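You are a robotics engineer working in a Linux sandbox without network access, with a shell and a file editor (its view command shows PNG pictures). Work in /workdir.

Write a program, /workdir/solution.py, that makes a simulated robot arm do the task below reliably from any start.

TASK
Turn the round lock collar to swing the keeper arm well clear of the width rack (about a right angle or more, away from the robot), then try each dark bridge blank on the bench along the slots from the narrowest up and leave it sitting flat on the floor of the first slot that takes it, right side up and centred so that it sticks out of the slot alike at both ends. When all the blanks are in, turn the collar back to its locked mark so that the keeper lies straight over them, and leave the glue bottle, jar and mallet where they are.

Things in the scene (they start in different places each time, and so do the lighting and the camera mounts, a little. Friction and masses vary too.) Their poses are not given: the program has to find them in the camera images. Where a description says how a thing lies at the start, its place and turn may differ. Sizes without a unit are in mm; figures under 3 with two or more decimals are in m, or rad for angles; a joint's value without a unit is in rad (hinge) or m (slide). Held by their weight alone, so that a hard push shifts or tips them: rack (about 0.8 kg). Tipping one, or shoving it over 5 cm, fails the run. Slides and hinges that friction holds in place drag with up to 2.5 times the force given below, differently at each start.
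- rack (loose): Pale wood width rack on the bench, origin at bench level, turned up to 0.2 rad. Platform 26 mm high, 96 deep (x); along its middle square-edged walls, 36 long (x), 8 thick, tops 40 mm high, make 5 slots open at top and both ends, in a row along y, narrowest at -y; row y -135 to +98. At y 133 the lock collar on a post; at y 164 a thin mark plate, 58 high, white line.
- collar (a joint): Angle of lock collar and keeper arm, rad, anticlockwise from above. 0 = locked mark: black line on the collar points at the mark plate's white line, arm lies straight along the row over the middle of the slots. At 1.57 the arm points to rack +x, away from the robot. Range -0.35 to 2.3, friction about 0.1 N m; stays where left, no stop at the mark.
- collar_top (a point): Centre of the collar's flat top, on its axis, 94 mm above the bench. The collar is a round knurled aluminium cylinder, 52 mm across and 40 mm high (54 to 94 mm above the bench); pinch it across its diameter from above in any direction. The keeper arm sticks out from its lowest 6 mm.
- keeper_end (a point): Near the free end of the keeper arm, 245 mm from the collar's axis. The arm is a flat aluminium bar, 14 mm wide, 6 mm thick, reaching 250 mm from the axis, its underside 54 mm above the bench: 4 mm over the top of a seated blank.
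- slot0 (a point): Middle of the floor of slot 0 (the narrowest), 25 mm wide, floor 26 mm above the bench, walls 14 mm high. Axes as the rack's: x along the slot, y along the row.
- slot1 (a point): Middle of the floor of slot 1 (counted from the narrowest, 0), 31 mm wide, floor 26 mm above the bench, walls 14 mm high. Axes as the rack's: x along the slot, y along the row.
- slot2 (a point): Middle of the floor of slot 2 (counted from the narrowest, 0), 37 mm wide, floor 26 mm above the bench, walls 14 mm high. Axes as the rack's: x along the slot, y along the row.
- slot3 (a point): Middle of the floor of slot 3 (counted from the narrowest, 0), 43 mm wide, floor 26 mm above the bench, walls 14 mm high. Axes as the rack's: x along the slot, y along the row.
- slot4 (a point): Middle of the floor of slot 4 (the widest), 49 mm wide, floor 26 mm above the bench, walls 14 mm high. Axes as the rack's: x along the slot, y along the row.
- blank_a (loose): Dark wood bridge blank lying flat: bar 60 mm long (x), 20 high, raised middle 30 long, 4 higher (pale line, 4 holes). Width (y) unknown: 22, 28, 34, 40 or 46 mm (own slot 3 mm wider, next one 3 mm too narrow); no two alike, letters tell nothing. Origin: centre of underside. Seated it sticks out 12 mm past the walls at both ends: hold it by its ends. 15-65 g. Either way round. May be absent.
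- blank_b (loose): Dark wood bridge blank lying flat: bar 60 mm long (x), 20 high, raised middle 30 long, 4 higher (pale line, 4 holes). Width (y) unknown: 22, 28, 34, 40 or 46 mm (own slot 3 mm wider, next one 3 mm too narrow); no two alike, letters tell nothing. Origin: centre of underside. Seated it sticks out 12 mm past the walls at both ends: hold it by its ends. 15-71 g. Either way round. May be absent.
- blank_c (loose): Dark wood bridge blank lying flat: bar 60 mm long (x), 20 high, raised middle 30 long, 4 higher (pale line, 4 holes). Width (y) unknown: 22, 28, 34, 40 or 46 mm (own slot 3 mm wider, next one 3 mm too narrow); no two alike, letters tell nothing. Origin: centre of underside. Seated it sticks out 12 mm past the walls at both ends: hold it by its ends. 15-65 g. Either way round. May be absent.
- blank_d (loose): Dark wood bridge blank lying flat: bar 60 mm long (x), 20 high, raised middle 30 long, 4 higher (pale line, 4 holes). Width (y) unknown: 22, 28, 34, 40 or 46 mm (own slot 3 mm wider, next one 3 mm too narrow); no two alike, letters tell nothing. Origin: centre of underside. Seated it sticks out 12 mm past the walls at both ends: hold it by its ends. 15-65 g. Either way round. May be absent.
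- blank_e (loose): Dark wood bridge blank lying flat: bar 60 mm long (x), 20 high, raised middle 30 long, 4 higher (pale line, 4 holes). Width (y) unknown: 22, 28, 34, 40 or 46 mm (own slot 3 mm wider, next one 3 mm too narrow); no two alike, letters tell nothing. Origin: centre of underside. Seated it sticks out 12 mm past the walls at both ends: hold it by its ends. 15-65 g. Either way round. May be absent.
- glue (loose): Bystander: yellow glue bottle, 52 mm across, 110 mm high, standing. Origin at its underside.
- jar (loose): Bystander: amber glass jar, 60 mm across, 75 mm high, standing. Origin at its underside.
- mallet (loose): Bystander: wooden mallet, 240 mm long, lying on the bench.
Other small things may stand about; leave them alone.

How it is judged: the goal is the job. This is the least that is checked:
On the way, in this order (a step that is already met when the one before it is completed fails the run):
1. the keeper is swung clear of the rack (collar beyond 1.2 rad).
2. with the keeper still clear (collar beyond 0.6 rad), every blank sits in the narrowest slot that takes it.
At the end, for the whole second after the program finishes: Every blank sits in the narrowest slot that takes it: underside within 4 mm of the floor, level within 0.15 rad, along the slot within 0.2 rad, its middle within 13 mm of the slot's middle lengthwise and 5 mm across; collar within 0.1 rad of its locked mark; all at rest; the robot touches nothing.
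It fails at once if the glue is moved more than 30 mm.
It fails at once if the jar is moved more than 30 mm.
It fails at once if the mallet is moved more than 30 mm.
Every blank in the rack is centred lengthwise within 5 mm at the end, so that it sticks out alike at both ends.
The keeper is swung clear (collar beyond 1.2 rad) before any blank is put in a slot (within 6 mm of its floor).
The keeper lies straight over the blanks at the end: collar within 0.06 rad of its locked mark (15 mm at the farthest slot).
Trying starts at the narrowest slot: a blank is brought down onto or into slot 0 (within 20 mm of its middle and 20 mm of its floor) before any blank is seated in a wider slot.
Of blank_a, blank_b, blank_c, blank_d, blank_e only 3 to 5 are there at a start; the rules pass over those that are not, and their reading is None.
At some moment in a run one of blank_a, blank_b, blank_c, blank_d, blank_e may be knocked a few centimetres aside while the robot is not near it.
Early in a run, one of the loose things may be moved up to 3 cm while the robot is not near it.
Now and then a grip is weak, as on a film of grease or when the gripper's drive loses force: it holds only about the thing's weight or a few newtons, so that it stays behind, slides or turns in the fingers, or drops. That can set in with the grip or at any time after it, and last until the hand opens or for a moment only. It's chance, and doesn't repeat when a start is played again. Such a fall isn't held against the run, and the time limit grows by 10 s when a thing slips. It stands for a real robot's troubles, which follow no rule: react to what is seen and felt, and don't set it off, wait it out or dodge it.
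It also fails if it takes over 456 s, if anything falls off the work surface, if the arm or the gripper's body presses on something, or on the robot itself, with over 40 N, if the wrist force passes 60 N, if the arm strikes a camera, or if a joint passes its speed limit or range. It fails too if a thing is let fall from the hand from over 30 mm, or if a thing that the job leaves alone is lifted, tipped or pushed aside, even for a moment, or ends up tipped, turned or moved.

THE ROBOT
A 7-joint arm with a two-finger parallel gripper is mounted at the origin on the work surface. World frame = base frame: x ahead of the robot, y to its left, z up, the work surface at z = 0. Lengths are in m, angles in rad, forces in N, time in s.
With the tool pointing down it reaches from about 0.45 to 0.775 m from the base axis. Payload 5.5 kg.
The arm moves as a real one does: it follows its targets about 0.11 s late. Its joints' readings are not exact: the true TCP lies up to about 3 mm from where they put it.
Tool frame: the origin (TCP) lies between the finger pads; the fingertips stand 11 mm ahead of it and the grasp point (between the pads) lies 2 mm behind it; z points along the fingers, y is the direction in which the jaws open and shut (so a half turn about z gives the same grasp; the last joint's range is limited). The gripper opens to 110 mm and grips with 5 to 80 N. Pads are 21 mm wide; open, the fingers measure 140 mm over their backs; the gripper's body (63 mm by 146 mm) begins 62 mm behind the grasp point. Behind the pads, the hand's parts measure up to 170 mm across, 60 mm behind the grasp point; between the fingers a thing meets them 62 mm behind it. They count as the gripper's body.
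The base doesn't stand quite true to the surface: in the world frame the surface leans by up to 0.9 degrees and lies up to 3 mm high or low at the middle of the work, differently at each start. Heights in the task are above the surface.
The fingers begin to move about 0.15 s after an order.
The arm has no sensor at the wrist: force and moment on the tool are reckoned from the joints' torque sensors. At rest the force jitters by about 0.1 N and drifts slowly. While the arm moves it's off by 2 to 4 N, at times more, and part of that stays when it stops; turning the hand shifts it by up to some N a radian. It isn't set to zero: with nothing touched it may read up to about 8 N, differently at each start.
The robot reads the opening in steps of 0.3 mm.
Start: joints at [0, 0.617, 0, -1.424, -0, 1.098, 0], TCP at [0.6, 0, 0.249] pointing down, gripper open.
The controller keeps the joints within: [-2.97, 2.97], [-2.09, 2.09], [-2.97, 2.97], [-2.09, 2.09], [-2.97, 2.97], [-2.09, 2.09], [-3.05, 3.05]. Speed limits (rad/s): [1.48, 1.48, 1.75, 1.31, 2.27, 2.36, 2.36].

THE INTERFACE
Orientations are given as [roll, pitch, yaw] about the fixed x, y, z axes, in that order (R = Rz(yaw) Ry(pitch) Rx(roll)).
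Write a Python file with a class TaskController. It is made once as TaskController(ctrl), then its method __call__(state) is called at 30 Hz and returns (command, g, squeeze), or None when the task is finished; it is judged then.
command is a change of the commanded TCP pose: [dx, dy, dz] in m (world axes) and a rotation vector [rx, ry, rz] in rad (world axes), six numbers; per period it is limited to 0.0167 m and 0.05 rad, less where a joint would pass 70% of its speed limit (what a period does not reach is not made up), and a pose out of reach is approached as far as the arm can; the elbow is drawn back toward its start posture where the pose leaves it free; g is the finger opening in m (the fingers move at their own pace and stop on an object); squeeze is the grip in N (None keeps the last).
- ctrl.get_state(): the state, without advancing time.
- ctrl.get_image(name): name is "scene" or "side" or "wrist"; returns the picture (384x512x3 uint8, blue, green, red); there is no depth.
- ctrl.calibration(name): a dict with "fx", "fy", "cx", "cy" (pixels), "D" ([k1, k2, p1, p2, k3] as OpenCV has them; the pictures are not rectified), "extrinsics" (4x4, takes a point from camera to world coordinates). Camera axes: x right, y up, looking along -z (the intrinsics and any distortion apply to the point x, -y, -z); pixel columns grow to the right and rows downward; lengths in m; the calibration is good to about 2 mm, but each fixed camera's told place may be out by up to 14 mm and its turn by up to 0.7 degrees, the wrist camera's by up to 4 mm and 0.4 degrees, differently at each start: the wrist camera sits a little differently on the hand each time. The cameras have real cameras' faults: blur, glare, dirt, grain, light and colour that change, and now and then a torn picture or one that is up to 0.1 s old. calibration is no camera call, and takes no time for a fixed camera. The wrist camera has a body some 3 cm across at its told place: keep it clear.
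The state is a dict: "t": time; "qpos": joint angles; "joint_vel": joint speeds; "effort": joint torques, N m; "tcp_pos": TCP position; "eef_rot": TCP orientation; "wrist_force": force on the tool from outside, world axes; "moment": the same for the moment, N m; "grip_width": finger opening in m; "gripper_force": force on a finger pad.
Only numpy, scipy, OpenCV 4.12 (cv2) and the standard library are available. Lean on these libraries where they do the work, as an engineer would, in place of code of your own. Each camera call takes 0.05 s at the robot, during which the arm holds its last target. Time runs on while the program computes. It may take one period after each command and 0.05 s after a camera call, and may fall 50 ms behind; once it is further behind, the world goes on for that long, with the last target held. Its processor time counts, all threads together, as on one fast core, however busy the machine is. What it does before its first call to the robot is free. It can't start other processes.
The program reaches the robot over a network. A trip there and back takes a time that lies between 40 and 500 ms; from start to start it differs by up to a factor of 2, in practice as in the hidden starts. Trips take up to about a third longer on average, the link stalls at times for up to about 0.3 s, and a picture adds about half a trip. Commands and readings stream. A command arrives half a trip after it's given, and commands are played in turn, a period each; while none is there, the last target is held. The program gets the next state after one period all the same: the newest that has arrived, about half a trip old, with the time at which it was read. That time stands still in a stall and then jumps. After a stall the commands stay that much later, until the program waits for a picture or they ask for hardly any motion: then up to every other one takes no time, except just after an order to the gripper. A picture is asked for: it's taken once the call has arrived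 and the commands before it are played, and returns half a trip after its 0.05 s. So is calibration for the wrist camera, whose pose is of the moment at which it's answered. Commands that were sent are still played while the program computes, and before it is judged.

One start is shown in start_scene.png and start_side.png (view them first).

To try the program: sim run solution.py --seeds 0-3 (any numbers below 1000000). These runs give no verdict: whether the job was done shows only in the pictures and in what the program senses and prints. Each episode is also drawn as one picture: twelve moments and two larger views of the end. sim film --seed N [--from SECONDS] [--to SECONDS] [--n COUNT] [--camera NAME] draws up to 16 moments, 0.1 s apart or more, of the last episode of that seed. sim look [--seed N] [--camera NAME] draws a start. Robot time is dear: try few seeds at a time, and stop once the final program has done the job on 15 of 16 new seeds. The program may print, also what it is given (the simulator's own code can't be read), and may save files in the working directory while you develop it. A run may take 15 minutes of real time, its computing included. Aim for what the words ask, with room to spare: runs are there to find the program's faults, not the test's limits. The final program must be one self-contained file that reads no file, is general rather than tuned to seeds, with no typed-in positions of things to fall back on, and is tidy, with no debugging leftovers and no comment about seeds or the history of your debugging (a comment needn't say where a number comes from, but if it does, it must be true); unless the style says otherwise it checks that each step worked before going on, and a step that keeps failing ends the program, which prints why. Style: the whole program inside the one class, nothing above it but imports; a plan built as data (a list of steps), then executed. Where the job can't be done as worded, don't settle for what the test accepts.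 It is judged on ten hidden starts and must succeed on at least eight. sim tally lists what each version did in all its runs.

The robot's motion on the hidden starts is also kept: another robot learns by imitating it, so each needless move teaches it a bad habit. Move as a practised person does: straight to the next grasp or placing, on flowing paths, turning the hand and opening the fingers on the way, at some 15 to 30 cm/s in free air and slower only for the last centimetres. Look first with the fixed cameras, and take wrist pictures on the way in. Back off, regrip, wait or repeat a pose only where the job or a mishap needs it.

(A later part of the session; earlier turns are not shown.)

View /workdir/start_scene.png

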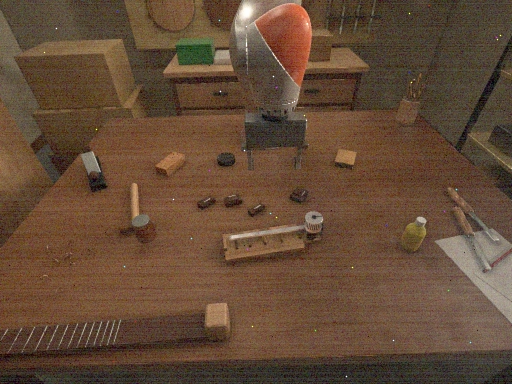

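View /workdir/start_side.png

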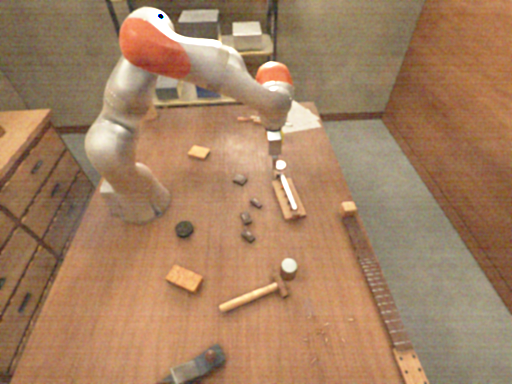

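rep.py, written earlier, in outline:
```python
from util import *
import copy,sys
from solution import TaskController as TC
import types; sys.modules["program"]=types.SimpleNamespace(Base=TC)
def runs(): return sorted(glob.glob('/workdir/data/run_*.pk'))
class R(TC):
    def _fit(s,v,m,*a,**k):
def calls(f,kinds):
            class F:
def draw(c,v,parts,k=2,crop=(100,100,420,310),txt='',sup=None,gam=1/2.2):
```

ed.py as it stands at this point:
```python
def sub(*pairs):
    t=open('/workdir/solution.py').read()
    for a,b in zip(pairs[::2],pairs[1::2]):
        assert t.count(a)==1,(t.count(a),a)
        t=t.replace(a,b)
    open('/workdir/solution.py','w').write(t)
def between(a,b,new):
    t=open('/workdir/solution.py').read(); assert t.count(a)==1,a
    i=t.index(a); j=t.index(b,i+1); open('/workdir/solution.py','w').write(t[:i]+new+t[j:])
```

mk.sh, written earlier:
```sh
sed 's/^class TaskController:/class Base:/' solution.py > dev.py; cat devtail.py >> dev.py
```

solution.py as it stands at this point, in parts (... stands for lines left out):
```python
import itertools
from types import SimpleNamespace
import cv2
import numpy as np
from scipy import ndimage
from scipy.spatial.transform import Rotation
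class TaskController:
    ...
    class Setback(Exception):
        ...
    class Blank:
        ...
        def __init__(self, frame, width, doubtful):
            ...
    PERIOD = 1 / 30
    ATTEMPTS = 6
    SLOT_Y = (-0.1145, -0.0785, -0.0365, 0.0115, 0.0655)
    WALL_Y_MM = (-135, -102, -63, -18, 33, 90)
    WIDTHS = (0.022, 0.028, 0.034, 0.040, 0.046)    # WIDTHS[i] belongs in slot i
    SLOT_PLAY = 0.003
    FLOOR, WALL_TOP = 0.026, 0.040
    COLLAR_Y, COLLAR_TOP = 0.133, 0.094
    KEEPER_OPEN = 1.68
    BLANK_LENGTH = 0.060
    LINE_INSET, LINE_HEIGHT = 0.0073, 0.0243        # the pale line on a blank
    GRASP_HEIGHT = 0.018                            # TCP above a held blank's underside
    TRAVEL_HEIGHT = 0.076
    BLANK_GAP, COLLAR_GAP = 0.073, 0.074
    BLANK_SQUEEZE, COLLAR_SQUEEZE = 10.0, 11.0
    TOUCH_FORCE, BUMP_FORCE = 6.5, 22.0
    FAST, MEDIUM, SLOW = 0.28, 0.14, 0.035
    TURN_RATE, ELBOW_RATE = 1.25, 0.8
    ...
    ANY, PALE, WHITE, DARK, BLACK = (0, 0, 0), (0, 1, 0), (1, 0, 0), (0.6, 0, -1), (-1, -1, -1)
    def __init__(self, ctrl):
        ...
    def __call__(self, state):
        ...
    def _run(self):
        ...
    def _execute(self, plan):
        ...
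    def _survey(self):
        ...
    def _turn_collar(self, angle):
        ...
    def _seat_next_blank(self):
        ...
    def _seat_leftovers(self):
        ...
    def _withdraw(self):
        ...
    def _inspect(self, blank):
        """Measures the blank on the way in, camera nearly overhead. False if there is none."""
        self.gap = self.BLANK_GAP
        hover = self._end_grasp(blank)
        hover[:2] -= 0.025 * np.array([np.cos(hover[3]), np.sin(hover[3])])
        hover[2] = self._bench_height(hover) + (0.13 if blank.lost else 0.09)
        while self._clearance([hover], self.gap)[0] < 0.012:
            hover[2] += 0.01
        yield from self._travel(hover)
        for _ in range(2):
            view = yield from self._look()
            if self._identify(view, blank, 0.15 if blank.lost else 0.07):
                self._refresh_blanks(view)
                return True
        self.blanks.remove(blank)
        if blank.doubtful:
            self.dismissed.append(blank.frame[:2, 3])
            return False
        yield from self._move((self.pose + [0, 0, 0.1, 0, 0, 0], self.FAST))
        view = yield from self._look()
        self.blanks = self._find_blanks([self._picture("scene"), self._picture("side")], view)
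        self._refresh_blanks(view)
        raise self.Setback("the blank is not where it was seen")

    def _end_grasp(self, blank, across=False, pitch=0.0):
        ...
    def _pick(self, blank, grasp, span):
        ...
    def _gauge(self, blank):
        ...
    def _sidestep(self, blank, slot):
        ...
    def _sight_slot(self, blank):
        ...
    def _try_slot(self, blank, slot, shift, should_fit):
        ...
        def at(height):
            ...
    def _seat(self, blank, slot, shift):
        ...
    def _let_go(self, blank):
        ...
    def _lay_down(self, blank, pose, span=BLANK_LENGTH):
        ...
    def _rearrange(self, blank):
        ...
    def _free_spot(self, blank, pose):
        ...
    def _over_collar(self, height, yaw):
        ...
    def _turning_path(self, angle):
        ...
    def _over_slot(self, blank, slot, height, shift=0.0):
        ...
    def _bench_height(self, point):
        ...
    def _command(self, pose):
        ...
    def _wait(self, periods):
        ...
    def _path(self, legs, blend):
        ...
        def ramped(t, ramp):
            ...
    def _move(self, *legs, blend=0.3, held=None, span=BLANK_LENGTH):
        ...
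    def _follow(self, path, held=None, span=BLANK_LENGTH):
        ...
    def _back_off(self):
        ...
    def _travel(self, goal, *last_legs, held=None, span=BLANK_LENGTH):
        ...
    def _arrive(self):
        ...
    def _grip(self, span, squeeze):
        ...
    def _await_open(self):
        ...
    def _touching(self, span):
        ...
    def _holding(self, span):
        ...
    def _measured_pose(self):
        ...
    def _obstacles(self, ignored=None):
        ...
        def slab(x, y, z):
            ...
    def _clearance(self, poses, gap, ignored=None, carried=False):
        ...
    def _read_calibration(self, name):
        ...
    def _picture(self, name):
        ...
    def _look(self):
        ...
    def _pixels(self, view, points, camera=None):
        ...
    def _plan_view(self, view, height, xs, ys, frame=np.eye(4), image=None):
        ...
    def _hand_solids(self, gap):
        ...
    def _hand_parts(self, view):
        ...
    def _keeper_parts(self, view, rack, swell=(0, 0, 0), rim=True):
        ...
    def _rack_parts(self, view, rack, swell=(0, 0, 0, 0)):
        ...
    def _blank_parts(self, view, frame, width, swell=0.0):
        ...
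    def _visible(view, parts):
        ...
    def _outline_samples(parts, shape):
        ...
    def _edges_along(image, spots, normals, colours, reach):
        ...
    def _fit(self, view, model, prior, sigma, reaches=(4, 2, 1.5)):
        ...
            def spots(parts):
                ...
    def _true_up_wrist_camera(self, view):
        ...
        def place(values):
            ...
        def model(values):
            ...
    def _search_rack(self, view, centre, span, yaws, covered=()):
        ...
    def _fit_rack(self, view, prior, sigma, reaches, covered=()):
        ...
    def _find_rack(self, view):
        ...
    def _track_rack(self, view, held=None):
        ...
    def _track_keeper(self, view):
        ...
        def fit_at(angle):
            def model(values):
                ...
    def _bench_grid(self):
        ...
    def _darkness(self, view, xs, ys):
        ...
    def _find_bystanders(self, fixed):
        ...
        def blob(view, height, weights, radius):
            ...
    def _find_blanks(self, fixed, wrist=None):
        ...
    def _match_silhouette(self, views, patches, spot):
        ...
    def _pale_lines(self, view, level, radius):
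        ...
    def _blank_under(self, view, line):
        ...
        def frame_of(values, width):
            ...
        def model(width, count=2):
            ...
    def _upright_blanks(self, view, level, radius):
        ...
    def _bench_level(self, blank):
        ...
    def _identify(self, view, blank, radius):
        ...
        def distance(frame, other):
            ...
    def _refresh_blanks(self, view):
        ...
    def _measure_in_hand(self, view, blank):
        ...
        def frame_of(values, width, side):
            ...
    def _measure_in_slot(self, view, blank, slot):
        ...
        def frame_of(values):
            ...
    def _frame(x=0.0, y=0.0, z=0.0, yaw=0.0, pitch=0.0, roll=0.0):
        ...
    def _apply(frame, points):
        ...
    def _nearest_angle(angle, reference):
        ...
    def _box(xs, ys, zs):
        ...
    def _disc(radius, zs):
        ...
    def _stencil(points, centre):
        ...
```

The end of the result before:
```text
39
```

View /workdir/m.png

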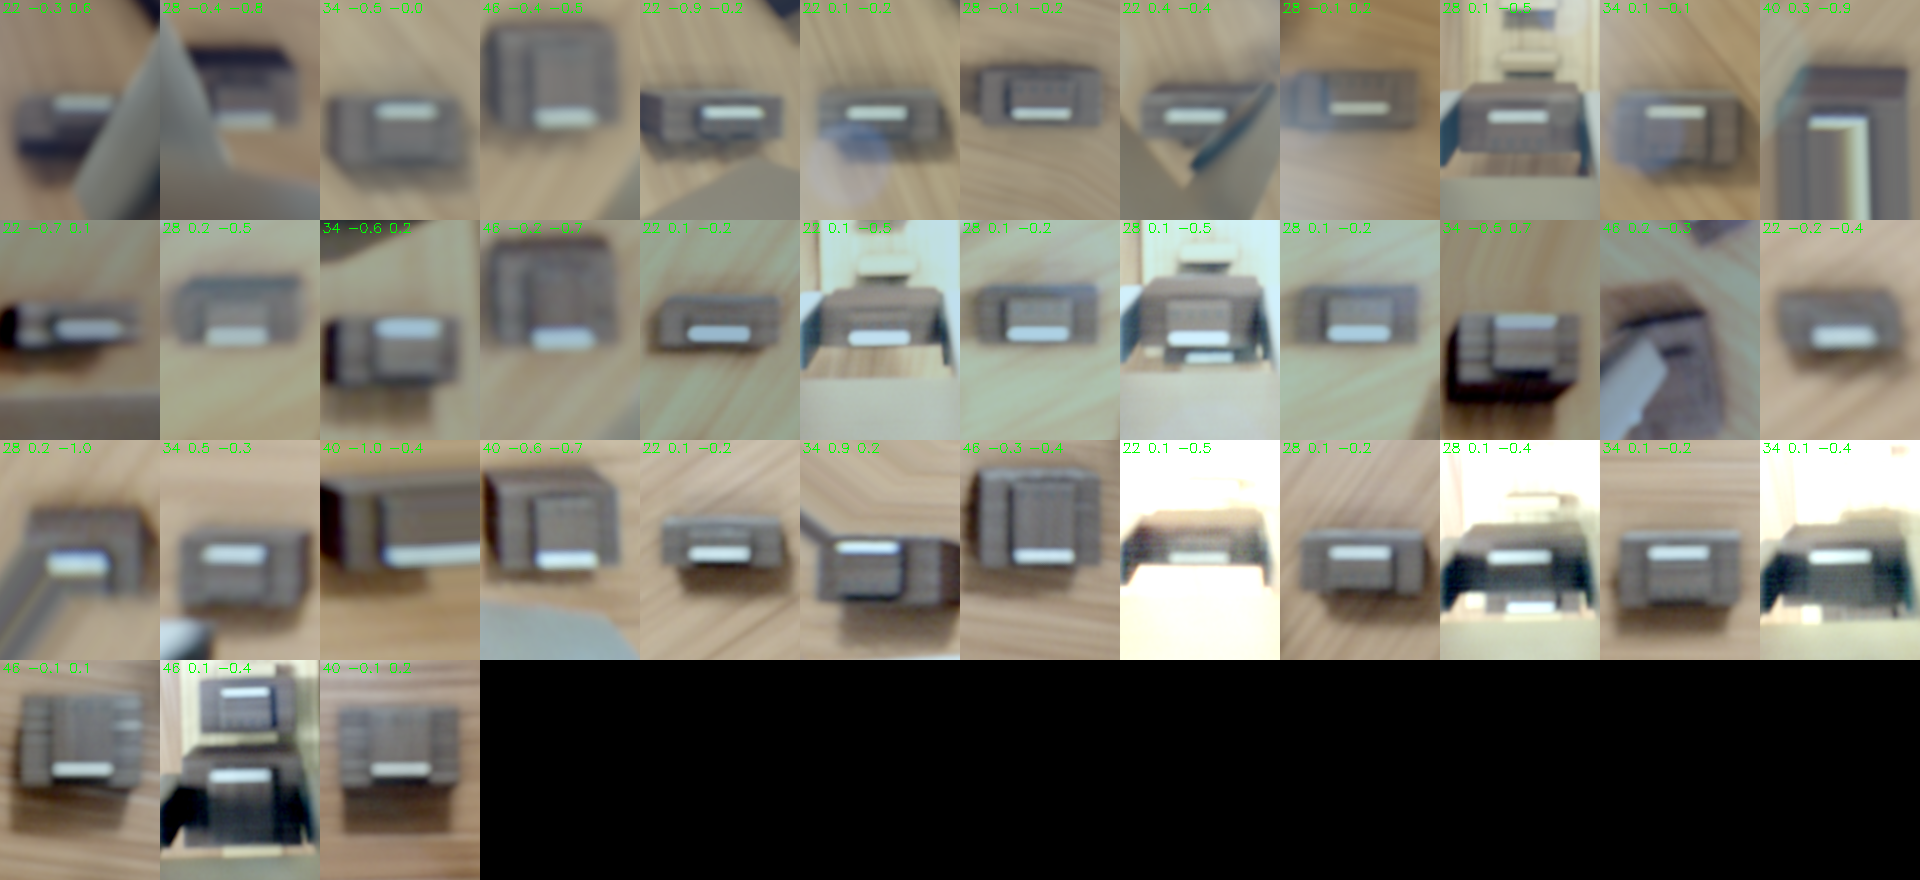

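```bash
cd /workdir; cat > t8.py <<'E'
from rep import *
import itertools
D=pickle.load(open('ds.pk','rb')); c=TC.__new__(TC)
def scores(v,line,kc=.22,kl=.7,ke=1.):
    xs=np.arange(-.026,.0265,.001); ys=np.arange(-.05,.0505,.0005); vis=c._visible(v,c._hand_parts(v))
    out=np.zeros((5,2))
    for k,flip in enumerate((0,np.pi)):
        F=line@c._frame(yaw=flip); eye=c._apply(np.linalg.inv(F),v.camera[:3,3])
        lm=vis*c._visible(v,[(c._pixels(v,c._apply(F,c._box((-16,16),(-3,3),[24.3]))),None,True)])
        L={z:np.log(c._plan_view(v,z,xs,ys,F)+.004) for z in(.0186,.0014)}; S={z:c._plan_view(v,z,xs,ys,F,lm) for z in L}
        m=(abs(ys)<.005)&(abs(xs)>.0175)[:,None]&(S[.0186]>.5)
        if m.sum()<20: return out
        ref=np.median(L[.0186][m],0)
        def O(z):
            d=L[z]-ref; q=(np.maximum(d[...,2]-d[...,0],0)/kc)**2+(d.mean(2)/kl)**2; return q/(1+q)
        O={z:O(z) for z in L}
        def strip(z,y,a,b):
            m=(ys>=y+min(a,b))&(ys<=y+max(a,b)); w=S[z][:,m]; return ((O[z][:,m]-.5)*w).sum()/(w.sum()+10)
        def step(z,y,s):
            best=0
            for dy in(-.0007,0,.0007):
                i=int(round((y+dy+.05)/.0005)); 
                g=lambda a,b:L[z][:,i+a:i+b].mean(1)
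                d=(g(1,5)-g(-4,0))-.33*(g(5,9)-g(-8,-4)); d=cv2.blur(d[None],(7,1))[0]
                q=((d[:,2]-d[:,0])/.1)**2+(d.mean(1)/.2)**2; w=S[z][:,i-3]*S[z][:,i+3]
                best=max(best,((q/(1+q)-.4)*w).sum()/(w.sum()+5)+.4)
            return best
        for i,w in enumerate(TC.WIDTHS):
            for y,s in((.0073,1),(.0073-w,-1)):
                z=.0014 if s*(eye[1]-y)>0 else .0186
                out[i,k]+=strip(z,y,s*.0012,s*.0045)-strip(.0186,y,-s*.0012,-s*.0045)+ke*step(z,y,s)
    return out
if __name__=='__main__':
  for P in [(.22,.7,0),(.22,.7,.5),(.22,.7,1),(.15,1,.5),(.3,1,.5),(.22,1.5,.5),(.22,.5,.5)]:
    M=[]
    for d in D:
        s=scores(d['view'],d['line'],*P); i=(d['W']-22)//6; t=s[i].max(); k=s[i].argmax(); s[i,k]=-9; M.append(t-s.max())
    M=np.array(M); h=np.array([d['hand'] for d in D]); print(P,(M<0).sum(),'hand',M[h],'\n   ',M[~h])
E
python3 t8.py
```

```text
(0.22, 0.7, 0) 10 hand [ 0.7  -0.07 -0.12  0.07  0.09  0.33  0.41] 
    [-0.2   0.18 -0.18  0.3  -0.06 -0.24  0.48  0.28  0.02 -0.32 -0.35  0.58 -0.09  0.03  0.16  0.25  0.31  0.33 -0.28  0.06  0.43  0.19  0.56  0.24  0.22  0.45  0.05  0.39  0.47  0.43  0.39  0.41]
(0.22, 0.7, 0.5) 8 hand [ 0.84 -0.14 -0.07  0.17  0.13  0.4   0.74] 
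    [-0.18  0.21 -0.15  0.31  0.05 -0.24  0.65  0.33  0.24 -0.24 -0.35  0.67  0.04  0.08  0.19  0.49  0.64  0.6  -0.22  0.07  0.48  0.26  0.7   0.33  0.33  0.71  0.02  0.49  0.65  0.65  0.55  0.59]
(0.22, 0.7, 1) 9 hand [ 0.99 -0.21 -0.11  0.24  0.17  0.47  1.08] 
    [-0.16  0.21 -0.11  0.33  0.12 -0.23  0.83  0.38  0.46 -0.16 -0.35  0.75  0.18  0.13  0.21  0.73  0.85  0.78 -0.16  0.08  0.53  0.33  0.84  0.43  0.45  0.96 -0.02  0.58  0.84  0.85  0.62  0.75]
(0.15, 1, 0.5) 8 hand [ 0.96 -0.05 -0.11  0.12  0.05  0.44  0.88] 
    [-0.32  0.29 -0.14  0.21  0.09 -0.19  0.86  0.42  0.16 -0.33 -0.35  0.77  0.07  0.38  0.14  0.57  0.61  0.53 -0.04  0.04  0.6   0.45  0.82  0.36  0.18  0.8   0.22  0.73  0.72  0.73  0.65  0.72]
(0.3, 1, 0.5) 9 hand [ 0.72 -0.17 -0.1   0.22  0.03  0.32  0.77] 
    [-0.27  0.2  -0.13  0.36 -0.05 -0.22  0.52  0.24  0.31 -0.21 -0.35  0.56  0.04  0.16  0.22  0.42  0.52  0.47 -0.16  0.04  0.37  0.12  0.61  0.22  0.36  0.62  0.09  0.54  0.66  0.66  0.54  0.56]
(0.22, 1.5, 0.5) 8 hand [ 0.85 -0.07 -0.11  0.16 -0.03  0.34  0.92] 
    [-0.44  0.19 -0.18  0.31  0.04 -0.18  0.71  0.32  0.24 -0.32 -0.35  0.68  0.06  0.38  0.21  0.49  0.5   0.4   0.09  0.02  0.5   0.27  0.73  0.24  0.32  0.69  0.31  0.76  0.74  0.75  0.66  0.62]
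(0.22, 0.5, 0.5) 10 hand [ 0.83 -0.11 -0.07  0.16  0.22  0.44  0.68] 
    [-0.12  0.04 -0.11  0.32  0.04 -0.26  0.58  0.34  0.24 -0.18 -0.34  0.65  0.04 -0.11  0.16  0.49  0.74  0.71 -0.31  0.11  0.46  0.26  0.68  0.4   0.35  0.69 -0.11  0.31  0.57  0.55  0.46  0.48]
```

```bash
cd /workdir; python3 - <<'E'
from ed import *
sub('hover[:2] -= 0.025 *','hover[:2] -= 0.04 *','(0.13 if blank.lost else 0.09)','(0.13 if blank.lost else self.TRAVEL_HEIGHT)')
E
mkdir -p r1; mv data/run_* r1; sh mk.sh; cat dev.py > col.py; cat >> col.py <<'E'
    def _run(s):
        yield from s._survey()
        s.gap=.073
        for b in sorted(s.blanks,key=lambda b:b.frame[1,3]):
            if b.doubtful and np.hypot(*(b.frame[:2,3]-s.bottle))<.075: continue
            hover=s._end_grasp(b); hover[:2]-=.04*np.array([np.cos(hover[3]),np.sin(hover[3])]); hover[2]=s._bench_height(hover)+.076
            while s._clearance([hover],s.gap)[0]<.012: hover[2]+=.01
            yield from s._travel(hover); v=yield from s._look(); s.snap('identify',b,.07)
E
sim run col.py --seeds 3-14 | grep -E "ran|Trace|wrist_N"|paste - - | cut -c1-170; python3 - <<'E'
from rep import *
from t8 import scores
D=[];ims=[]
for k,f in enumerate(runs()):
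    row=[]
    for c,v,w,a,t in calls(f,('identify',)):
        if a[1]<.03: continue
        L=c._pale_lines(v,c._bench_level(a[0]),.05)
        if not L: print('none',k,t); row.append(cv2.resize((v.image[80:280,200:360]**.5*255).astype(np.uint8),(240,200))); continue
        l=min(L,key=lambda l:np.linalg.norm(l[:2,3]-a[0].frame[:2,3])); s=scores(v,l,.15,1,.5); i,j=np.unravel_index(s.argmax(),s.shape); m=np.diff(np.sort(s.ravel())[-2:])[0]
        D.append(dict(view=v,line=l,W=22+6*i,hand=False,t=t,f=k))
        p=c._plan_view(v,.0186,np.arange(-.04,.04,.00033)[:240],np.arange(-.05,.016,.00033),l@c._frame(yaw=j*np.pi)).transpose(1,0,2)
        Lg=np.log(p+.004); ref=np.median(Lg[140:160,np.r_[40:60,180:200]].reshape(-1,3),0); im=np.clip(110+(Lg-ref)*70,0,255).astype(np.uint8).copy()
        for w in TC.WIDTHS: y=int((.0573-w)/.00033); cv2.line(im,(0,y),(20,y),(0,255,0) if w==TC.WIDTHS[i] else (0,0,255)); cv2.line(im,(220,y),(240,y),(0,255,0) if w==TC.WIDTHS[i] else (0,0,255))
        cv2.putText(im,f"{len(D)-1}: {22+6*i} {m:.2f}",(62,195),0,.5,(0,255,0)); row.append(im)
    ims+=row
pickle.dump(D,open('ds2.pk','wb')); sheet(ims,8); print([d['f'] for d in D])
E
```

View /workdir/m.png

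```text
seed 3: ran (15.49 s, 1.12 s of it while the program computed)	  peaks (forces smoothed over 0.04 s; joint_speed as a share of its limit): {'wrist_N': 4.03, 'joint_speed'
seed 4: ran (16.17 s, 1.02 s of it while the program computed)	  peaks (forces smoothed over 0.04 s; joint_speed as a share of its limit): {'wrist_N': 3.92, 'joint_speed'
seed 5: ran (16.94 s, 1.19 s of it while the program computed)	  peaks (forces smoothed over 0.04 s; joint_speed as a share of its limit): {'wrist_N': 2.49, 'joint_speed'
seed 6: ran (10.27 s, 0.88 s of it while the program computed)	  peaks (forces smoothed over 0.04 s; joint_speed as a share of its limit): {'wrist_N': 2.49, 'joint_speed'
seed 7: ran (18.17 s, 0.95 s of it while the program computed)	  peaks (forces smoothed over 0.04 s; joint_speed as a share of its limit): {'wrist_N': 2.77, 'joint_speed'
seed 8: ran (11.62 s, 1.07 s of it while the program computed)	  peaks (forces smoothed over 0.04 s; joint_speed as a share of its limit): {'wrist_N': 3.22, 'joint_speed'
seed 9: ran (11.62 s, 0.75 s of it while the program computed)	  peaks (forces smoothed over 0.04 s; joint_speed as a share of its limit): {'wrist_N': 2.51, 'joint_speed'
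seed 10: ran (12.61 s, 0.72 s of it while the program computed)	  peaks (forces smoothed over 0.04 s; joint_speed as a share of its limit): {'wrist_N': 3.11, 'joint_speed
seed 11: ran (15.46 s, 0.98 s of it while the program computed)	  peaks (forces smoothed over 0.04 s; joint_speed as a share of its limit): {'wrist_N': 4.63, 'joint_speed
seed 12: ran (12.96 s, 1.13 s of it while the program computed)	  peaks (forces smoothed over 0.04 s; joint_speed as a share of its limit): {'wrist_N': 3.88, 'joint_speed
seed 13: ran (11.28 s, 0.83 s of it while the program computed)	  peaks (forces smoothed over 0.04 s; joint_speed as a share of its limit): {'wrist_N': 2.61, 'joint_speed
seed 14: ran (12.12 s, 0.82 s of it while the program computed)	  peaks (forces smoothed over 0.04 s; joint_speed as a share of its limit): {'wrist_N': 3.47, 'joint_speed
[0, 0, 0, 1, 1, 1, 1, 1, 2, 2, 2, 2, 2, 3, 3, 3, 3, 3, 4, 4, 4, 5, 5, 5, 5, 6, 6, 6, 6, 6, 7, 7, 7, 8, 8, 8, 8, 8, 9, 9, 9, 9, 10, 10, 10, 11, 11, 11]
```

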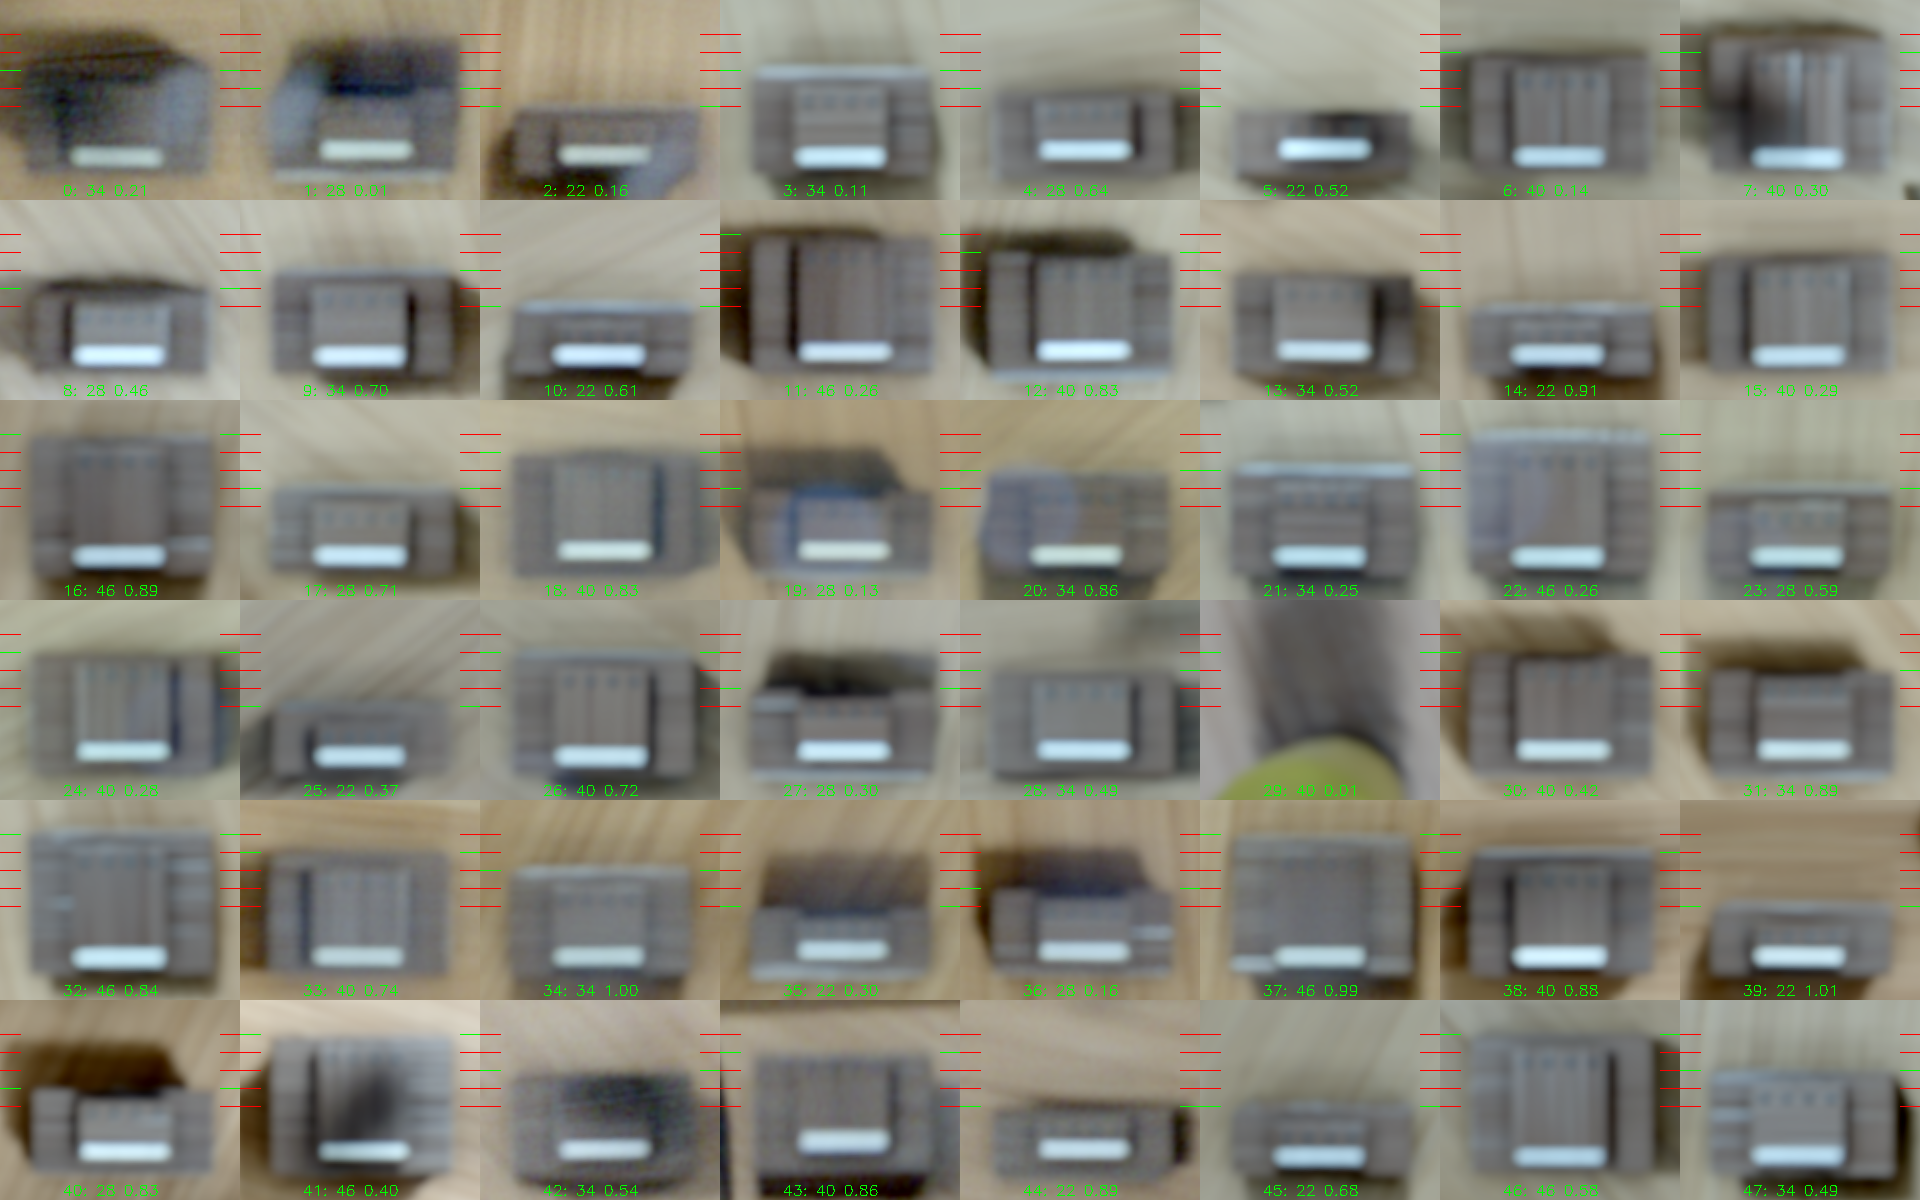

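```bash
cd /workdir; cat > t9.py <<'E'
from rep import *
import itertools
D=pickle.load(open('ds.pk','rb')); D2=pickle.load(open('ds2.pk','rb')); D2[7]['W']=46; c=TC.__new__(TC)
def terms(v,line,kc,kl):
    xs=np.arange(-.036,.0365,.001); ys=np.arange(-.05,.0505,.0005); vis=c._visible(v,c._hand_parts(v)); out=np.zeros((5,2,3))
    lm=vis*c._visible(v,[(c._pixels(v,c._apply(line,c._box((-16,16),(-3,3),[24.3]))),None,True)])
    eye=c._apply(np.linalg.inv(line),v.camera[:3,3])
    L={z:np.log(c._plan_view(v,z,xs,ys,line)+.004) for z in(.0186,.0014)}; S={z:c._plan_view(v,z,xs,ys,line,lm) for z in L}
    m=(abs(ys)<.005)&((abs(xs)>.0175)&(abs(xs)<.026))[:,None]&(S[.0186]>.5)
    if m.sum()<20: return out
    ref=np.median(L[.0186][m],0); mid=abs(xs)<.0265
    def O(z):
        d=L[z]-ref; q=(np.maximum(d[...,2]-d[...,0],0)/kc)**2+(d.mean(2)/kl)**2; return q/(1+q)
    O={z:O(z) for z in L}
    def strip(z,y,a,b):
        m=(ys>=y+min(a,b))&(ys<=y+max(a,b)); w=S[z][mid][:,m]; return ((O[z][mid][:,m]-.5)*w).sum()/(w.sum()+10)
    def st(d):
        q=((d[...,2]-d[...,0])/.1)**2+(d.mean(-1)/.2)**2; return q/(1+q)
    def step(z,y):
        best=0
        for dy in(-.0007,0,.0007):
            i=int(round((y+dy+.05)/.0005)); g=lambda a,b:L[z][mid][:,i+a:i+b].mean(1)
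            d=(g(1,5)-g(-4,0))-.33*(g(5,9)-g(-8,-4)); d=cv2.blur(d[None],(7,1))[0]; w=S[z][mid][:,i-3]*S[z][mid][:,i+3]
            best=max(best,((st(d)-.4)*w).sum()/(w.sum()+5)+.4)
        return best
    E=0
    for s in(-1,1):
        z=.0014 if s*eye[0]>.03 else .0186
        o=(s*xs>.0315); i=(s*xs>.0245)&(s*xs<.0285); E=E+(O[z][o].mean(0)-O[.0186][i].mean(0)-.2)*S[z][o].min(0)
    for k,f in enumerate((1,-1)):
        for i,w in enumerate(TC.WIDTHS):
            for y,s in((.0073*f,f),((.0073-w)*f,-f)):
                z=.0014 if s*(eye[1]-y)>0 else .0186
                out[i,k,0]+=strip(z,y,s*.0012,s*.0045)-strip(.0186,y,-s*.0012,-s*.0045); out[i,k,1]+=step(z,y)
            out[i,k,2]=E[(ys*f<.0073)&(ys*f>.0073-w)].sum()/24
    return out
sets={'hover':[d for i,d in enumerate(D2) if i!=29],'hand':[d for d in D if d['hand']],'other':[d for d in D if not d['hand']]}
for kc,kl in [(.15,1),(.15,.6),(.1,.7),(.22,.7),(.15,2)]:
    T={n:[terms(d['view'],d['line'],kc,kl) for d in s] for n,s in sets.items()}; fa=terms(D2[29]['view'],D2[29]['line'],kc,kl)
    for wt in [(1,.5,0),(1,1,0),(1,2,0),(1,1,.5),(1,1,1),(0,1,0)]:
        o=[]
        for n in sets:
            M=[];B=[]
            for t,d in zip(T[n],sets[n]):
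                s=t@wt/(wt[0]+wt[1])*2; i=(d['W']-22)//6; b=s[i].max(); s[i,s[i].argmax()]=-9; M.append(b-s.max()); B.append((t@(1,1,0))[i].max())
            o.append(f"{n} {np.sort(M)[:4]} {np.median(M):.2f}")
        print(kc,kl,wt,*o)
    print('   abs',{n:np.sort([(t@(1,1,0)).max() for t in T[n]])[:4] for n in T},(fa@(1,1,0)).max())
E
python3 t9.py; python3 - <<'E'
from rep import *
rec,log,cams=pickle.load(open(sorted(glob.glob('r1/*'))[2],'rb'))
F=np.array([s['wrist_force'] for s,p,g in log]); t=np.array([s['t'] for s,p,g in log])
from scipy import ndimage
d=F-ndimage.median_filter(F,(31,1))
for i in np.where((np.hypot(d[:,0],d[:,1])>3.2)&(t>22)&(t<77))[0]: print(round(t[i],1),d[i],log[i][0]['tcp_pos']*1e3)
for i in range(len(t)):
  if (23<t[i]<30.5 or 76<t[i]<79) and i%2: print(round(t[i],2),round(F[i,2],1),round(log[i][0]['tcp_pos'][2]*1e3,1),end=' | ')
E
sim film --seed 1 --from 29 --to 76 --n 12 --camera scene
```

```text
0.15 1 (1, 0.5, 0) hover [-0.4   0.01  0.13  0.17] 0.79 hand [-0.17 -0.09 -0.06  0.16] 0.16 other [-0.47 -0.42 -0.29 -0.21] 0.50
0.15 1 (1, 1, 0) hover [-0.14  0.07  0.18  0.18] 0.72 hand [-0.15 -0.11 -0.03  0.19] 0.19 other [-0.35 -0.3  -0.21 -0.12] 0.45
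0.15 1 (1, 2, 0) hover [0.08 0.11 0.11 0.18] 0.68 hand [-0.17 -0.15  0.03  0.23] 0.23 other [-0.23 -0.17 -0.14 -0.04] 0.39
0.15 1 (1, 1, 0.5) hover [-0.18 -0.1   0.14  0.24] 0.86 hand [-0.16 -0.1  -0.03  0.4 ] 0.40 other [-0.48 -0.35 -0.33 -0.2 ] 0.47
0.15 1 (1, 1, 1) hover [-0.43 -0.05  0.1   0.29] 0.89 hand [-0.16 -0.08 -0.03  0.4 ] 0.40 other [-0.67 -0.61 -0.35 -0.29] 0.62
0.15 1 (0, 1, 0) hover [-0.11  0.02  0.12  0.16] 0.56 hand [-0.27 -0.15  0.03  0.23] 0.23 other [-0.26 -0.17 -0.14 -0.13] 0.21
   abs {'hover': array([1.45, 1.53, 1.53, 1.54]), 'hand': array([1.31, 1.79, 2.01, 2.06]), 'other': array([0.48, 1.18, 1.34, 1.4 ])} 0.38670065999031067
0.15 0.6 (1, 0.5, 0) hover [-0.27 -0.19  0.08  0.09] 0.82 hand [-0.18 -0.09 -0.01  0.16] 0.16 other [-0.46 -0.31 -0.25 -0.17] 0.42
0.15 0.6 (1, 1, 0) hover [-0.06 -0.05  0.08  0.14] 0.74 hand [-0.16 -0.14  0.03  0.2 ] 0.20 other [-0.35 -0.23 -0.13 -0.11] 0.42
0.15 0.6 (1, 2, 0) hover [0.02 0.07 0.17 0.17] 0.68 hand [-0.18 -0.14  0.07  0.23] 0.23 other [-0.23 -0.15 -0.05 -0.05] 0.39
0.15 0.6 (1, 1, 0.5) hover [-0.02 -0.01  0.01  0.06] 0.84 hand [-0.16 -0.12  0.03  0.4 ] 0.40 other [-0.35 -0.23 -0.2  -0.16] 0.46
0.15 0.6 (1, 1, 1) hover [-0.18  0.03  0.03  0.07] 0.91 hand [-0.16 -0.11  0.03  0.43] 0.43 other [-0.67 -0.35 -0.29 -0.29] 0.51
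0.15 0.6 (0, 1, 0) hover [-0.11  0.02  0.12  0.16] 0.56 hand [-0.27 -0.15  0.03  0.23] 0.23 other [-0.26 -0.17 -0.14 -0.13] 0.21
   abs {'hover': array([1.45, 1.54, 1.56, 1.58]), 'hand': array([1.34, 1.77, 1.96, 2.13]), 'other': array([0.65, 1.17, 1.3 , 1.38])} 0.359717458486557
0.1 0.7 (1, 0.5, 0) hover [-0.45  0.02  0.05  0.08] 0.88 hand [-0.3   0.01  0.01  0.13] 0.13 other [-0.46 -0.31 -0.21 -0.15] 0.52
0.1 0.7 (1, 1, 0) hover [-0.18  0.09  0.11  0.12] 0.76 hand [-0.25 -0.06  0.04  0.17] 0.17 other [-0.35 -0.23 -0.14 -0.05] 0.47
0.1 0.7 (1, 2, 0) hover [0.09 0.09 0.13 0.16] 0.68 hand [-0.2  -0.13  0.08  0.21] 0.21 other [-0.23 -0.15 -0.07  0.01] 0.46
0.1 0.7 (1, 1, 0.5) hover [-0.12 -0.05  0.18  0.2 ] 0.88 hand [-0.25 -0.05  0.04  0.38] 0.38 other [-0.35 -0.27 -0.26 -0.12] 0.51
0.1 0.7 (1, 1, 1) hover [-0.26 -0.07  0.17  0.21] 0.98 hand [-0.25 -0.03  0.04  0.49] 0.49 other [-0.7  -0.39 -0.35 -0.32] 0.63
0.1 0.7 (0, 1, 0) hover [-0.11  0.02  0.12  0.16] 0.56 hand [-0.27 -0.15  0.03  0.23] 0.23 other [-0.26 -0.17 -0.14 -0.13] 0.21
   abs {'hover': array([1.51, 1.63, 1.71, 1.74]), 'hand': array([1.39, 1.74, 1.91, 2.04]), 'other': array([0.6 , 1.1 , 1.36, 1.38])} 0.35162854194641113
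0.22 0.7 (1, 0.5, 0) hover [-0.22 -0.17  0.05  0.09] 0.66 hand [-0.18 -0.09 -0.06  0.22] 0.22 other [-0.47 -0.32 -0.29 -0.23] 0.43
0.22 0.7 (1, 1, 0) hover [-0.08  0.02  0.04  0.11] 0.67 hand [-0.2  -0.11 -0.01  0.24] 0.24 other [-0.35 -0.24 -0.16 -0.15] 0.41
0.22 0.7 (1, 2, 0) hover [-0.01  0.05  0.17  0.19] 0.62 hand [-0.23 -0.12  0.04  0.26] 0.26 other [-0.23 -0.15 -0.07 -0.05] 0.35
0.22 0.7 (1, 1, 0.5) hover [-0.06 -0.04  0.    0.08] 0.79 hand [-0.19 -0.09 -0.01  0.37] 0.37 other [-0.35 -0.25 -0.24 -0.21] 0.40
0.22 0.7 (1, 1, 1) hover [-0.19 -0.03 -0.03  0.13] 0.85 hand [-0.17 -0.07 -0.01  0.37] 0.37 other [-0.57 -0.35 -0.35 -0.3 ] 0.45
0.22 0.7 (0, 1, 0) hover [-0.11  0.02  0.12  0.16] 0.56 hand [-0.27 -0.15  0.03  0.23] 0.23 other [-0.26 -0.17 -0.14 -0.13] 0.21
   abs {'hover': array([1.19, 1.38, 1.39, 1.46]), 'hand': array([1.32, 1.81, 2.03, 2.11]), 'other': array([0.6 , 1.15, 1.26, 1.32])} 0.38078100979328156
0.15 2 (1, 0.5, 0) hover [-0.48 -0.21 -0.03  0.09] 0.81 hand [-0.33 -0.06  0.09  0.15] 0.15 other [-0.64 -0.47 -0.27 -0.23] 0.54
0.15 2 (1, 1, 0) hover [-0.2  -0.11  0.1   0.18] 0.75 hand [-0.27 -0.01 -0.    0.19] 0.19 other [-0.46 -0.35 -0.2  -0.14] 0.44
0.15 2 (1, 2, 0) hover [-0.02  0.07  0.11  0.15] 0.74 hand [-0.22 -0.09  0.04  0.22] 0.22 other [-0.28 -0.24 -0.13 -0.1 ] 0.41
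0.15 2 (1, 1, 0.5) hover [-0.41 -0.18  0.23  0.24] 0.85 hand [-0.27 -0.01  0.01  0.38] 0.38 other [-0.72 -0.35 -0.32 -0.21] 0.55
0.15 2 (1, 1, 1) hover [-0.71 -0.16  0.2   0.28] 0.93 hand [-0.27 -0.01  0.02  0.38] 0.38 other [-0.98 -0.59 -0.35 -0.29] 0.66
0.15 2 (0, 1, 0) hover [-0.11  0.02  0.12  0.16] 0.56 hand [-0.27 -0.15  0.03  0.23] 0.23 other [-0.26 -0.17 -0.14 -0.13] 0.21
   abs {'hover': array([1.45, 1.49, 1.5 , 1.51]), 'hand': array([1.3 , 1.79, 1.83, 1.98]), 'other': array([0.4 , 1.19, 1.36, 1.41])} 0.4101266860961914
32.3 [ 8.59  3.8  -2.55] [612.55  94.91  42.91]
32.3 [ 4.19  1.64 -0.31] [610.57  88.95  44.1 ]
32.4 [-1.13  7.27 -1.98] [602.66  67.53  47.93]
50.6 [-0.75 -3.82  0.98] [ 552.52 -151.55   90.05]
74.0 [2.23 3.01 0.48] [ 554.87 -144.16  153.59]
23.05 -0.6 75.0 | 23.12 -0.3 75.0 | 23.17 -0.2 75.0 | 23.23 0.9 74.7 | 23.32 1.6 71.0 | 23.36 0.2 67.6 | 23.4 -1.5 64.2 | 23.47 -0.7 59.9 | 23.58 -0.9 55.2 | 23.65 -0.9 53.7 | 23.72 4.9 53.2 | 23.78 6.5 53.2 | 23.8 6.7 53.2 | 23.83 6.8 53.2 | 23.9 6.9 53.2 | 24.03 6.9 53.2 | 24.1 7.2 53.2 | 24.18 5.2 53.2 | 24.24 -1.6 53.7 | 24.29 -1.8 55.2 | 24.38 -1.3 59.2 | 24.45 -1.1 60.6 | 24.51 -1.8 61.0 | 24.57 -1.5 61.1 | 24.63 -1.5 61.2 | 24.68 -1.0 61.2 | 24.74 -0.3 60.6 | 24.83 -0.5 58.4 | 24.9 -0.3 56.2 | 24.98 -1.3 53.7 | 25.04 6.5 52.9 | 25.11 6.9 52.6 | 25.17 7.6 52.5 | 25.25 7.7 52.4 | 25.32 7.8 52.4 | 25.38 7.8 52.4 | 25.45 7.8 52.4 | 25.48 6.8 52.4 | 25.54 -2.2 52.9 | 25.63 -1.4 56.4 | 25.72 -1.1 59.4 | 25.78 -0.6 60.1 | 25.84 -1.6 60.4 | 25.9 -1.8 60.5 | 25.97 -1.4 60.5 | 25.99 -1.0 60.5 | 26.05 -1.5 60.5 | 26.18 -1.9 58.6 | 26.25 -1.9 56.5 | 26.32 -1.7 54.3 | 26.37 -2.2 52.9 | 26.43 5.0 52.1 | 26.52 5.4 51.8 | 26.58 5.6 51.7 | 26.65 5.8 51.7 | 26.69 6.0 51.7 | 26.76 5.6 51.7 | 26.8 5.8 51.7 | 26.8 5.8 51.7 | 26.98 5.8 51.7 | 27.05 5.9 51.7 | 27.09 5.6 51.7 | 27.15 5.7 51.7 | 27.23 5.7 51.7 | 27.3 5.6 51.7 | 27.35 6.0 51.7 | 27.42 5.5 51.7 | 27.49 5.6 51.7 | 27.58 5.7 51.7 | 27.64 5.4 51.7 | 27.71 5.6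 51.7 | 27.78 5.9 51.6 | 27.85 6.1 51.1 | 27.92 5.7 50.6 | 27.97 5.9 50.4 | 28.02 5.9 50.3 | 28.11 6.5 50.2 | 28.18 6.2 50.2 | 28.22 6.2 50.2 | 28.29 -2.5 50.5 | 28.35 -3.1 52.0 | 28.44 -1.4 56.0 | 28.51 -1.7 57.5 | 28.58 -2.3 58.1 | 28.65 -2.2 58.3 | 28.72 -2.7 58.3 | 28.73 -2.8 58.3 | 28.78 -1.6 58.3 | 28.89 -2.1 58.3 | 28.98 -1.7 58.0 | 29.04 -1.4 56.8 | 29.07 -1.4 56.1 | 29.1 -2.0 55.1 | 29.17 -1.7 52.9 | 29.3 -2.1 48.9 | 29.37 -1.5 48.1 | 29.45 -1.3 47.9 | 29.51 -1.1 47.9 | 29.58 -0.9 47.8 | 29.64 -1.3 47.8 | 29.71 -1.1 47.8 | 29.76 -1.4 47.8 | 29.82 -0.7 47.7 | 29.91 -0.9 46.5 | 29.98 -1.0 44.3 | 30.05 -0.3 42.1 | 30.06 -0.3 41.8 | 76.2 0.4 74.6 | 76.24 0.5 74.6 | 76.31 0.3 74.6 | 76.38 0.1 74.6 | 76.45 0.4 74.6 | 76.53 1.2 74.5 | 76.58 1.4 73.4 | 76.65 -0.4 70.0 | 76.72 -0.9 65.5 | 76.8 -1.2 61.7 | 76.87 -0.1 58.9 | 76.89 -0.1 58.0 | 76.94 0.5 56.3 | 77.03 16.5 55.1 | 77.09 15.7 54.8 | 77.17 17.6 54.7 | 77.27 17.3 54.7 | 77.33 17.6 54.7 | 77.37 17.3 54.7 | 77.43 17.3 54.7 | 77.52 -0.6 55.0 | 77.6 -0.8 57.6 | 77.67 0.2 60.4 | 77.73 -1.9 61.8 | 77.8 -2.9 62.2 | 77.87 -3.3 62.3 | 77.93 -2.7 62.4 | 77.99 -1.7 62.4 | 78.06 -1.2 61.7 | 78.13 -1.4 59.8 | 78.2 -1.3 57.6 | 78.26 -1.3 55.7 | 78.33 -1.8 53.4 | 78.4 -1.4 52.4 | 78.46 -0.7 52.1 | 78.53 -0.7 52.0 | 78.56 -0.8 51.9 | 78.62 -0.9 51.9 | 78.74 -0.7 51.9 | 78.78 -0.8 51.9 | 78.84 -0.5 51.9 | 78.93 -0.1 51.8 | picture: /workdir/pics/part_1_1.png
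```

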